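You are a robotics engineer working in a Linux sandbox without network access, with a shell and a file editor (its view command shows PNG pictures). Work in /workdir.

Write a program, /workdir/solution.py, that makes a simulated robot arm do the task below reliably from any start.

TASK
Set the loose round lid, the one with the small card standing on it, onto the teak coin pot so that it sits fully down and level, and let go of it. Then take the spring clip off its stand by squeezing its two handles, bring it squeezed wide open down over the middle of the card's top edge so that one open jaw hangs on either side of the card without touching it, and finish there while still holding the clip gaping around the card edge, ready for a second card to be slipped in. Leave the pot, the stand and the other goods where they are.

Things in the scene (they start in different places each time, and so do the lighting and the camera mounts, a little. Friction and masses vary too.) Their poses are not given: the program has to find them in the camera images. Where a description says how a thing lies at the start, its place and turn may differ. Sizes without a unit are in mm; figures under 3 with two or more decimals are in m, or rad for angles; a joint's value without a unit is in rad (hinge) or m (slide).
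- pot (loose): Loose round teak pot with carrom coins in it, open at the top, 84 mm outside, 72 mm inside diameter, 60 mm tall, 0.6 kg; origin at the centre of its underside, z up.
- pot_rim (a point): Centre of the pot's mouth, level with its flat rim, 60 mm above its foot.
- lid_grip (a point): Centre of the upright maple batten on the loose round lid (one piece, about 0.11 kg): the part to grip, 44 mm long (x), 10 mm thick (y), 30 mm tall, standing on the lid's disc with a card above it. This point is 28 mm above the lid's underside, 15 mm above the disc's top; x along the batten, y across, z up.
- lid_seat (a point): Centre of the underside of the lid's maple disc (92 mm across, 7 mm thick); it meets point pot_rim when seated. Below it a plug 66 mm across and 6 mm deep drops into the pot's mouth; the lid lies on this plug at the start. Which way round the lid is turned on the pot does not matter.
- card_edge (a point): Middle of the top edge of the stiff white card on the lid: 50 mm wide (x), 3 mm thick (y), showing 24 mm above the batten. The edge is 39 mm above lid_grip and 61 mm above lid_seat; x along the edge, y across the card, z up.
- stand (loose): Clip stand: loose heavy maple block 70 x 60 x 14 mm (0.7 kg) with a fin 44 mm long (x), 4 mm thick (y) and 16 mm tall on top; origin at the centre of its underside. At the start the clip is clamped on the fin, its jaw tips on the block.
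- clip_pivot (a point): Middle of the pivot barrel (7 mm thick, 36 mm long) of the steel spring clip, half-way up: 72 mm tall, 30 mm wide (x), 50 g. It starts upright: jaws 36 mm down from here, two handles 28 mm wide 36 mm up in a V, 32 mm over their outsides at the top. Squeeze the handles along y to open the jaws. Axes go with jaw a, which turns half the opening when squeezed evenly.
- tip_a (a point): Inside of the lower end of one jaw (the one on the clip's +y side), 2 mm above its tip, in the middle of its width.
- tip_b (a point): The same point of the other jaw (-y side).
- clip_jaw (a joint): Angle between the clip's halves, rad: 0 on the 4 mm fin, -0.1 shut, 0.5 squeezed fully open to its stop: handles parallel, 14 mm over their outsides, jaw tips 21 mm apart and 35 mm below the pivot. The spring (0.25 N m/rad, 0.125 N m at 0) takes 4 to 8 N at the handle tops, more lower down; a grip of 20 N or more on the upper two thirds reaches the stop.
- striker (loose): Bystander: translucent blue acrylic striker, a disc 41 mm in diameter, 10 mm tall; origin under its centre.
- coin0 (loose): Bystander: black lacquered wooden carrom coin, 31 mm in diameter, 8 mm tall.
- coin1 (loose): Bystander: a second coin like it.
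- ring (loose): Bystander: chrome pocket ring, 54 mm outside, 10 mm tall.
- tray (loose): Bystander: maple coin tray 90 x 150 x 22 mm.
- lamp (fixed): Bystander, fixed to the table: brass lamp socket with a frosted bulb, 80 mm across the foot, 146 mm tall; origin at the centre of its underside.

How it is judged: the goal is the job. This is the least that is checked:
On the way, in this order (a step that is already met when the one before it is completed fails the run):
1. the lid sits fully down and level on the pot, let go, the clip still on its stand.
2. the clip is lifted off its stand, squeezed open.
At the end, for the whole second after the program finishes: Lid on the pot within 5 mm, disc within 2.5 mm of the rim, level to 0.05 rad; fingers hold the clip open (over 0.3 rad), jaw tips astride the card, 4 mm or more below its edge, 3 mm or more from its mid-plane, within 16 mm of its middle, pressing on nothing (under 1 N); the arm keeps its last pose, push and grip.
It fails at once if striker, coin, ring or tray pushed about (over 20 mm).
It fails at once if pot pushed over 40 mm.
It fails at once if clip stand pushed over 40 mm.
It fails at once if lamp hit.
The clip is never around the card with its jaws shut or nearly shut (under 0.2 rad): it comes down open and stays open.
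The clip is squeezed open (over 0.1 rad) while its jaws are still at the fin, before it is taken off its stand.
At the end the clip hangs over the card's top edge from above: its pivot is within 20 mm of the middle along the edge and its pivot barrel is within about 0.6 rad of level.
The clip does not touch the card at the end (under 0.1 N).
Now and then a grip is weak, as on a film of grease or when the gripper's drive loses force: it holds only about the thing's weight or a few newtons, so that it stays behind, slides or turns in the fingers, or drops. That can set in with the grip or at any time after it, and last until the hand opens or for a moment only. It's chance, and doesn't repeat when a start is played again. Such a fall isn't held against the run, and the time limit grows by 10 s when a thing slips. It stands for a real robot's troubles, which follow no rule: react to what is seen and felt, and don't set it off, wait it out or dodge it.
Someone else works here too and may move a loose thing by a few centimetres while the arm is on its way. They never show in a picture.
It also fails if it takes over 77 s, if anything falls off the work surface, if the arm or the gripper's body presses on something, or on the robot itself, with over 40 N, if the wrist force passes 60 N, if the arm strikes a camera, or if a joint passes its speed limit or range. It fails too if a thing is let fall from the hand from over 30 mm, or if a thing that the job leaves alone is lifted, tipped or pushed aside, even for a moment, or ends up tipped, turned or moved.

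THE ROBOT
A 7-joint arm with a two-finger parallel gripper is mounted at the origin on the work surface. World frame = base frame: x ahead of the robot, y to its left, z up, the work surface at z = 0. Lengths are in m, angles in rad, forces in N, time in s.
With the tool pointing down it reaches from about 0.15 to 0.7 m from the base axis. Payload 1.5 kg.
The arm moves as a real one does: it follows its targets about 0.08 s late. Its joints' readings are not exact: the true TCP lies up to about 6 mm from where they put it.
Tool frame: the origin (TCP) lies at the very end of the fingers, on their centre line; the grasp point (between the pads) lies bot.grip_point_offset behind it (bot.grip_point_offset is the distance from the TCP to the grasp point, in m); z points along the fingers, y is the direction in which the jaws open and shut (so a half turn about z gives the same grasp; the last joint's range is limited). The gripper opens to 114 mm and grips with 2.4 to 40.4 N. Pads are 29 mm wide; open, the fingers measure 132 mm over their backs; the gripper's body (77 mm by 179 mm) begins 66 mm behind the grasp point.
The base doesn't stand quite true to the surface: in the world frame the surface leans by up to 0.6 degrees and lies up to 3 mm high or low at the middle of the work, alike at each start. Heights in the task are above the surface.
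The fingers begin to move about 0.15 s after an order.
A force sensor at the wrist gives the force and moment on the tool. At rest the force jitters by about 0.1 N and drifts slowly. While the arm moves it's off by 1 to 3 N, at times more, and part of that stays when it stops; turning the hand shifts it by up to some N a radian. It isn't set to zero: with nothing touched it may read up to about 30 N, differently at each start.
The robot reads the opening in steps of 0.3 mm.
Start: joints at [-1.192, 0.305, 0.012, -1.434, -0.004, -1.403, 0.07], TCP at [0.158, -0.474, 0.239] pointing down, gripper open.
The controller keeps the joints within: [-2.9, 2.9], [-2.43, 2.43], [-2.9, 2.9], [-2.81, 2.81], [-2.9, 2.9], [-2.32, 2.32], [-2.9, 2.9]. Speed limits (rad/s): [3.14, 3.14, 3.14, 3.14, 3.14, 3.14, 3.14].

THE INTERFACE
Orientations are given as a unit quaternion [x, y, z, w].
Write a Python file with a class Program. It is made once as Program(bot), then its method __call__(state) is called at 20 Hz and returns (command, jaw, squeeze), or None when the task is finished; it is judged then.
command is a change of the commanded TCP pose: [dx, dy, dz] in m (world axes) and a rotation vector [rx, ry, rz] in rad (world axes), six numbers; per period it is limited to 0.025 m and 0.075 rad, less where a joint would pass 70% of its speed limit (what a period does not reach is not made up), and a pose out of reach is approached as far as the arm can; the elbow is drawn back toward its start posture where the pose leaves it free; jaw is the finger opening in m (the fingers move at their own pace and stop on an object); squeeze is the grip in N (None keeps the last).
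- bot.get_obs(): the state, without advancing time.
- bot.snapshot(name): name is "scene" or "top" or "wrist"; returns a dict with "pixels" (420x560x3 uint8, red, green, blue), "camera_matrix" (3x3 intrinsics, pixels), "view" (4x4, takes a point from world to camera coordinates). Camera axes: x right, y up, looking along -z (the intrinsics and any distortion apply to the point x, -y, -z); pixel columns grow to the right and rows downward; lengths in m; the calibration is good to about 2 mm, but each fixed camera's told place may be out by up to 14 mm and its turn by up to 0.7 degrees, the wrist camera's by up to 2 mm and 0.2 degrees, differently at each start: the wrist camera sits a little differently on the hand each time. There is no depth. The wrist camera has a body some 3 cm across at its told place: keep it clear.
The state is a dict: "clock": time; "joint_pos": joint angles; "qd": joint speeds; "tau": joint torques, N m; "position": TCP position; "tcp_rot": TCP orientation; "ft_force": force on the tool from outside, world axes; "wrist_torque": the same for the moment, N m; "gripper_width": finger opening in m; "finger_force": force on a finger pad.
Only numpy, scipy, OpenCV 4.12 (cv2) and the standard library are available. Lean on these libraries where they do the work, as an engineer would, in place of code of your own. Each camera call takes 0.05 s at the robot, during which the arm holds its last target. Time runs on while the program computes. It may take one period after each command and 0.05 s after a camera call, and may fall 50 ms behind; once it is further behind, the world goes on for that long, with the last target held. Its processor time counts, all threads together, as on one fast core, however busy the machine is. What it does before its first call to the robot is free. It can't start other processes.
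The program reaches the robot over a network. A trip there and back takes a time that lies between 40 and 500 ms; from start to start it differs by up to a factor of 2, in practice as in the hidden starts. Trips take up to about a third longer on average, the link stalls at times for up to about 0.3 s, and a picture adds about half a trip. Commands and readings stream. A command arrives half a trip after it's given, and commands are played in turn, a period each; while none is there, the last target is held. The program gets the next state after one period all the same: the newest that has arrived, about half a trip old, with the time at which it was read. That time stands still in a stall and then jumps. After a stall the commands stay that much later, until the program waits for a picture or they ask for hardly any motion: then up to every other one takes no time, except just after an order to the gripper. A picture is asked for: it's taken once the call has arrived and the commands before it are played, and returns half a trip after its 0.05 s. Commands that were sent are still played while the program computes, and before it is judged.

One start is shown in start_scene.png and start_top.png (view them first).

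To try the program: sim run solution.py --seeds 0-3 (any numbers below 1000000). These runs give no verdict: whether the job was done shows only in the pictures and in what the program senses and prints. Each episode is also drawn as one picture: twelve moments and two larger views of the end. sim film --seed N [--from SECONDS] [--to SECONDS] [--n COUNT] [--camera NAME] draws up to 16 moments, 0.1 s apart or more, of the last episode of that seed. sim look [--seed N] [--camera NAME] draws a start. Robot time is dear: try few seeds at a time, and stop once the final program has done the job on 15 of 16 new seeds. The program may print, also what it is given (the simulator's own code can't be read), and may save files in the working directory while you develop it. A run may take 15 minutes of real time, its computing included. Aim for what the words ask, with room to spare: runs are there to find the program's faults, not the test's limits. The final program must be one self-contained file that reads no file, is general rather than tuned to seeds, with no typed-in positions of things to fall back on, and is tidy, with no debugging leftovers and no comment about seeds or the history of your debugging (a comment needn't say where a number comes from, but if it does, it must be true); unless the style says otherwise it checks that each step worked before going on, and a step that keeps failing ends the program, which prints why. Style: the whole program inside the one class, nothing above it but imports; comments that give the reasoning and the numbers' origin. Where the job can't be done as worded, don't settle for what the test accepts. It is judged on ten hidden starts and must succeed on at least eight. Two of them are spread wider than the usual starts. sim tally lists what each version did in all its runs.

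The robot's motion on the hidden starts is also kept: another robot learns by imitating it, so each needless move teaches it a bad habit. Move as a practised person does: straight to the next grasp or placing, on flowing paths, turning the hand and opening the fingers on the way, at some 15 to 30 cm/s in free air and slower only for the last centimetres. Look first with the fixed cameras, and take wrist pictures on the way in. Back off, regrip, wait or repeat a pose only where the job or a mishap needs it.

```bash
cd /workdir; ls -la; sim --help; nproc; python3 -V
```

View /workdir/start_scene.png

View /workdir/start_top.png

```text
total 656
drwxr-xr-x  3 agent agent   4096 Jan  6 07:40 .
drwxr-xr-x 23 root  root    4096 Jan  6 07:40 ..
drwxr-xr-x  2 agent agent   4096 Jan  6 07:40 pics
-rw-r--r--  1 agent agent 339046 Jan  1  1970 start_scene.png
-rw-r--r--  1 agent agent 316303 Jan  1  1970 start_top.png
usage: sim [-h] {run,look,film,tally} ...

positional arguments:
  {run,look,film,tally}

options:
  -h, --help            show this help message and exit
4
Python 3.13.15
```

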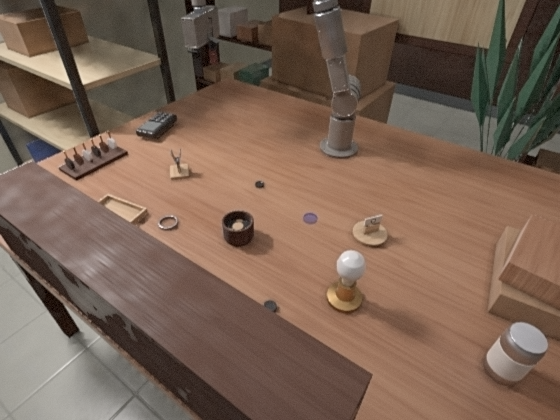

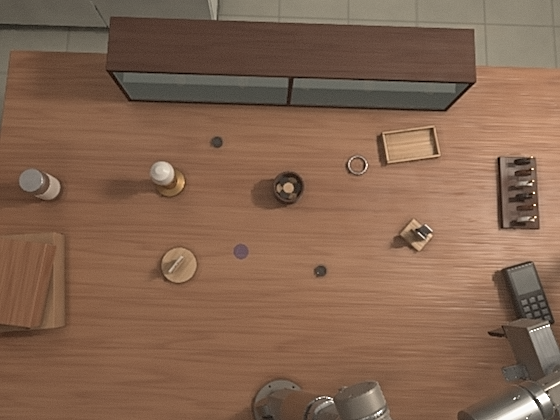

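```bash
cd /workdir; for c in run look film tally; do sim $c --help; done; ls pics; for s in 0 1 2 3 4 5; do sim look --seed $s; done; sim look --seed 0 --camera wrist; ls pics
```

```text
usage: sim run [-h] [--seeds SEEDS] [--film] program

positional arguments:
  program

options:
  -h, --help     show this help message and exit
  --seeds SEEDS
  --film
usage: sim look [-h] [--seed SEED] [--camera CAMERA]

options:
  -h, --help       show this help message and exit
  --seed SEED
  --camera CAMERA
usage: sim film [-h] [--seed SEED] [--from START] [--to STOP] [--n N]
                [--camera CAMERA]

options:
  -h, --help       show this help message and exit
  --seed SEED
  --from START
  --to STOP
  --n N
  --camera CAMERA
usage: sim tally [-h] [program]

positional arguments:
  program

options:
  -h, --help  show this help message and exit
picture: /workdir/pics/look_1.png
picture: /workdir/pics/look_2.png
picture: /workdir/pics/look_3.png
picture: /workdir/pics/look_4.png
picture: /workdir/pics/look_5.png
picture: /workdir/pics/look_6.png
picture: /workdir/pics/look_7.png
look_1.png
look_2.png
look_3.png
look_4.png
look_5.png
look_6.png
look_7.png
```

```bash
cd /workdir; python3 -c "
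import cv2
for i in range(1,8): print(cv2.imread(f'pics/look_{i}.png').shape)
import numpy as np
I=[cv2.imread(f'pics/look_{i}.png') for i in range(1,7)]
cv2.imwrite('m.png',np.vstack([np.hstack(I[:3]),np.hstack(I[3:])]))
"
```

View /workdir/m.png

View /workdir/pics/look_7.png

```text
(420, 560, 3)
(420, 560, 3)
(420, 560, 3)
(420, 560, 3)
(420, 560, 3)
(420, 560, 3)
(420, 560, 3)
```

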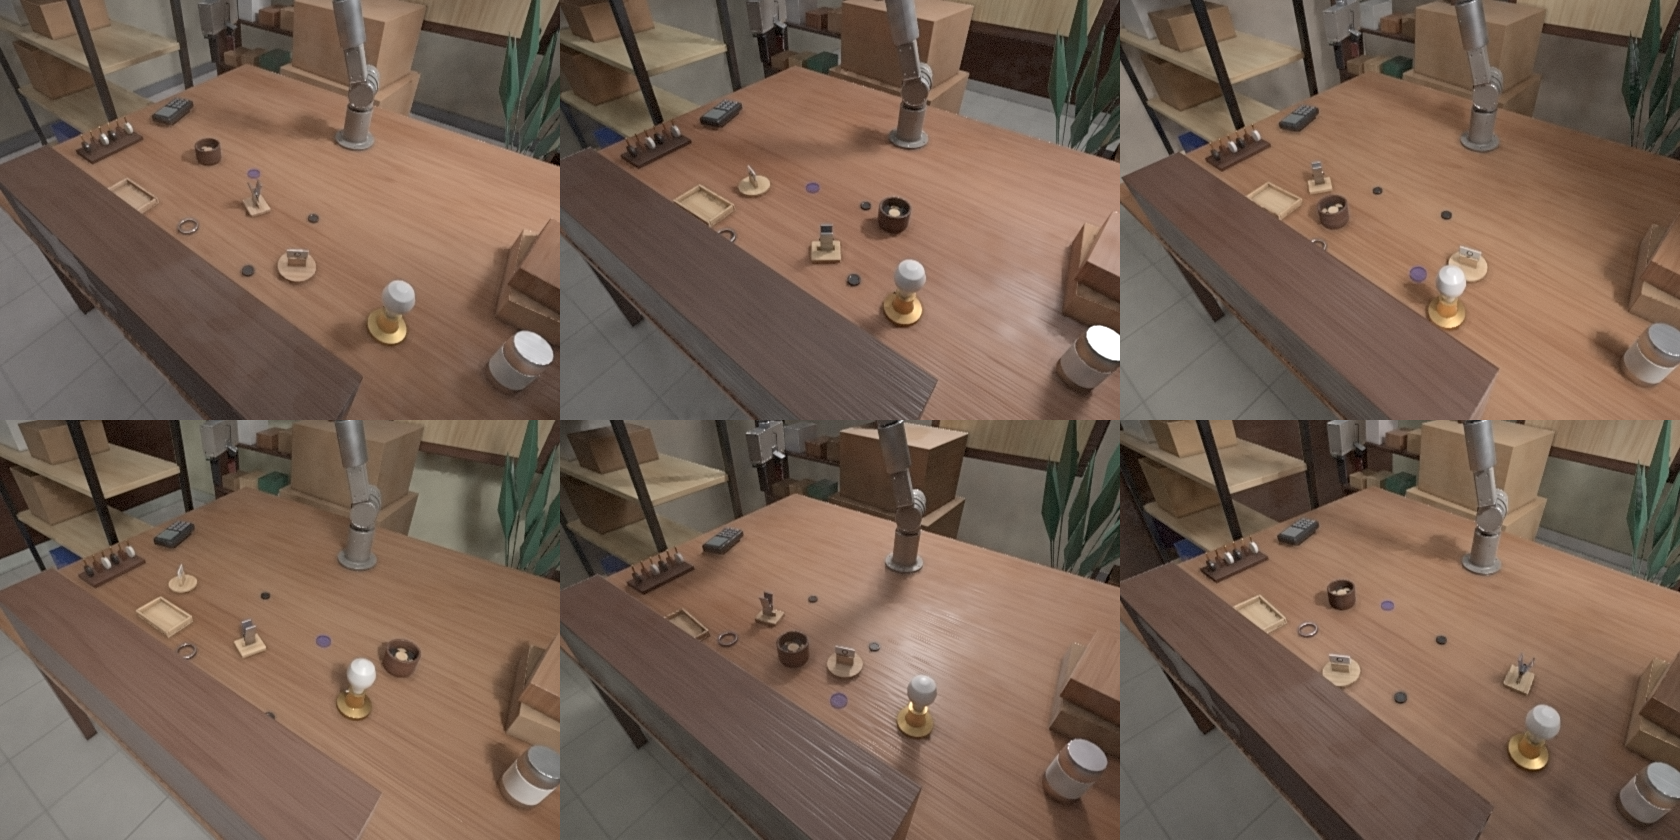

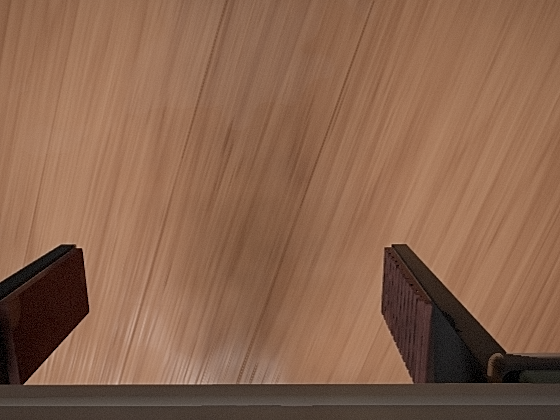

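```bash
cd /workdir; mkdir -p d; cat > grab.py <<'E'
import numpy as np, pickle, time, os
class Program:
    def __init__(s,bot):
        s.bot=bot
        o=bot.get_obs()
        D={n:bot.snapshot(n) for n in('top','scene','wrist')}
        D['obs']=o
        k=len([f for f in os.listdir('d') if f.startswith('g')])
        pickle.dump(D,open(f'd/g{time.time_ns()}.pkl','wb'))
        np.set_printoptions(precision=4,suppress=True)
        print(o,bot.grip_point_offset,[a for a in dir(bot) if a[0]!='_'], bot.get_obs()['clock'])
        for n in('top','scene','wrist'):
            print(n,D[n].keys(),D[n]['camera_matrix'],np.linalg.inv(D[n]['view']))
    def __call__(s,st): return None
E
sim run grab.py --seeds 0-1; ls d pics
```

```text
seed 0: ran (1.71 s)
  peaks (forces smoothed over 0.04 s; joint_speed as a share of its limit): {'wrist_N': 0.25, 'joint_speed': 0.0}
  printed:
    {'clock': 0.0, 'joint_pos': array([-1.1903,  0.3049,  0.0145, -1.4388,  0.001 , -1.4029,  0.0695]), 'qd': array([ 0.0007, -0.001 ,  0.0002, -0.0014, -0.0014,  0.0005,  0.0019]), 'tau': array([ -0.2761, -20.0578,  -0.5846,   8.28  ,  -0.3663,  -0.3126,
             0.0156]), 'position': array([ 0.1604, -0.4716,  0.2365]), 'tcp_rot': array([ 0.8121, -0.5835, -0.0007, -0.0036]), 'ft_force': array([  6.3465,  12.2856, -20.5839]), 'wrist_torque': array([ 0.3972, -0.0206,  0.1089]), 'finger_force': 0.0, 'gripper_width': 0.114215} 0.0115 ['IKError', 'get_obs', 'grip_point_offset', 'snapshot'] 0.3833
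    top dict_keys(['pixels', 'camera_matrix', 'view']) [[483.8643   0.     273.011 ]
     [  0.     483.8643 211.0527]
     [  0.       0.       1.    ]] [[-0.013   0.9821 -0.1877  0.2774]
     [-0.9999 -0.0134 -0.001   0.0228]
     [-0.0035  0.1877  0.9822  1.3038]
     [ 0.      0.      0.      1.    ]]
    scene dict_keys(['pixels', 'camera_matrix', 'view']) [[357.5974   0.     274.3996]
     [  0.     357.5974 205.1805]
     [  0.       0.       1.    ]] [[-0.6309 -0.5219  0.574   1.0352]
     [ 0.7757 -0.4353  0.4569  0.4733]
     [ 0.0114  0.7336  0.6795  0.7109]
     [ 0.      0.      0.      1.    ]]
    wrist dict_keys(['pixels', 'camera_matrix', 'view']) [[452.9447   0.     284.8308]
     [  0.     452.9447 208.6295]
     [  0.       0.       1.    ]] [[-0.9476  0.3109  0.0732  0.1624]
     [-0.3193 -0.9186 -0.2327 -0.5428]
     [-0.0051 -0.2439  0.9698  0.4008]
     [ 0.      0.      0.      1.    ]]
seed 1: ran (1.83 s)
  peaks (forces smoothed over 0.04 s; joint_speed as a share of its limit): {'wrist_N': 0.25, 'joint_speed': 0.0}
  printed:
    {'clock': 0.0, 'joint_pos': array([-1.1903,  0.3049,  0.0145, -1.4388,  0.001 , -1.4029,  0.0695]), 'qd': array([ 0.0008, -0.0007,  0.0015, -0.0009, -0.0013, -0.    ,  0.0021]), 'tau': array([ -0.2738, -20.0408,  -0.5765,   8.3002,  -0.3512,  -0.3061,
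             0.0153]), 'position': array([ 0.1604, -0.4716,  0.2365]), 'tcp_rot': array([ 0.8121, -0.5835, -0.0007, -0.0036]), 'ft_force': array([  1.8537, -11.6498,  -5.3062]), 'wrist_torque': array([ 0.0274, -0.0119,  0.0254]), 'finger_force': 0.0, 'gripper_width': 0.114215} 0.0115 ['IKError', 'get_obs', 'grip_point_offset', 'snapshot'] 0.4917
    top dict_keys(['pixels', 'camera_matrix', 'view']) [[483.8643   0.     273.011 ]
     [  0.     483.8643 211.0527]
     [  0.       0.       1.    ]] [[-0.0194  0.9804 -0.1959  0.2499]
     [-0.9997 -0.0219 -0.0104  0.0364]
     [-0.0145  0.1956  0.9806  1.3183]
     [ 0.      0.      0.      1.    ]]
    scene dict_keys(['pixels', 'camera_matrix', 'view']) [[357.5974   0.     274.3996]
     [  0.     357.5974 205.1805]
     [  0.       0.       1.    ]] [[-0.605  -0.5324  0.5921  1.0419]
     [ 0.7962 -0.4102  0.4447  0.4544]
     [ 0.0061  0.7405  0.6721  0.6648]
     [ 0.      0.      0.      1.    ]]
    wrist dict_keys(['pixels', 'camera_matrix', 'view']) [[452.9447   0.     284.8308]
     [  0.     452.9447 208.6295]
     [  0.       0.       1.    ]] [[-0.9477  0.3108  0.0733  0.1623]
     [-0.3193 -0.9187 -0.2327 -0.5428]
     [-0.0049 -0.2439  0.9698  0.4008]
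     [ 0.      0.      0.      1.    ]]
2 run
d:
g1799221293682866712.pkl
g1799221293729792799.pkl

pics:
look_1.png
look_2.png
look_3.png
look_4.png
look_5.png
look_6.png
look_7.png
```

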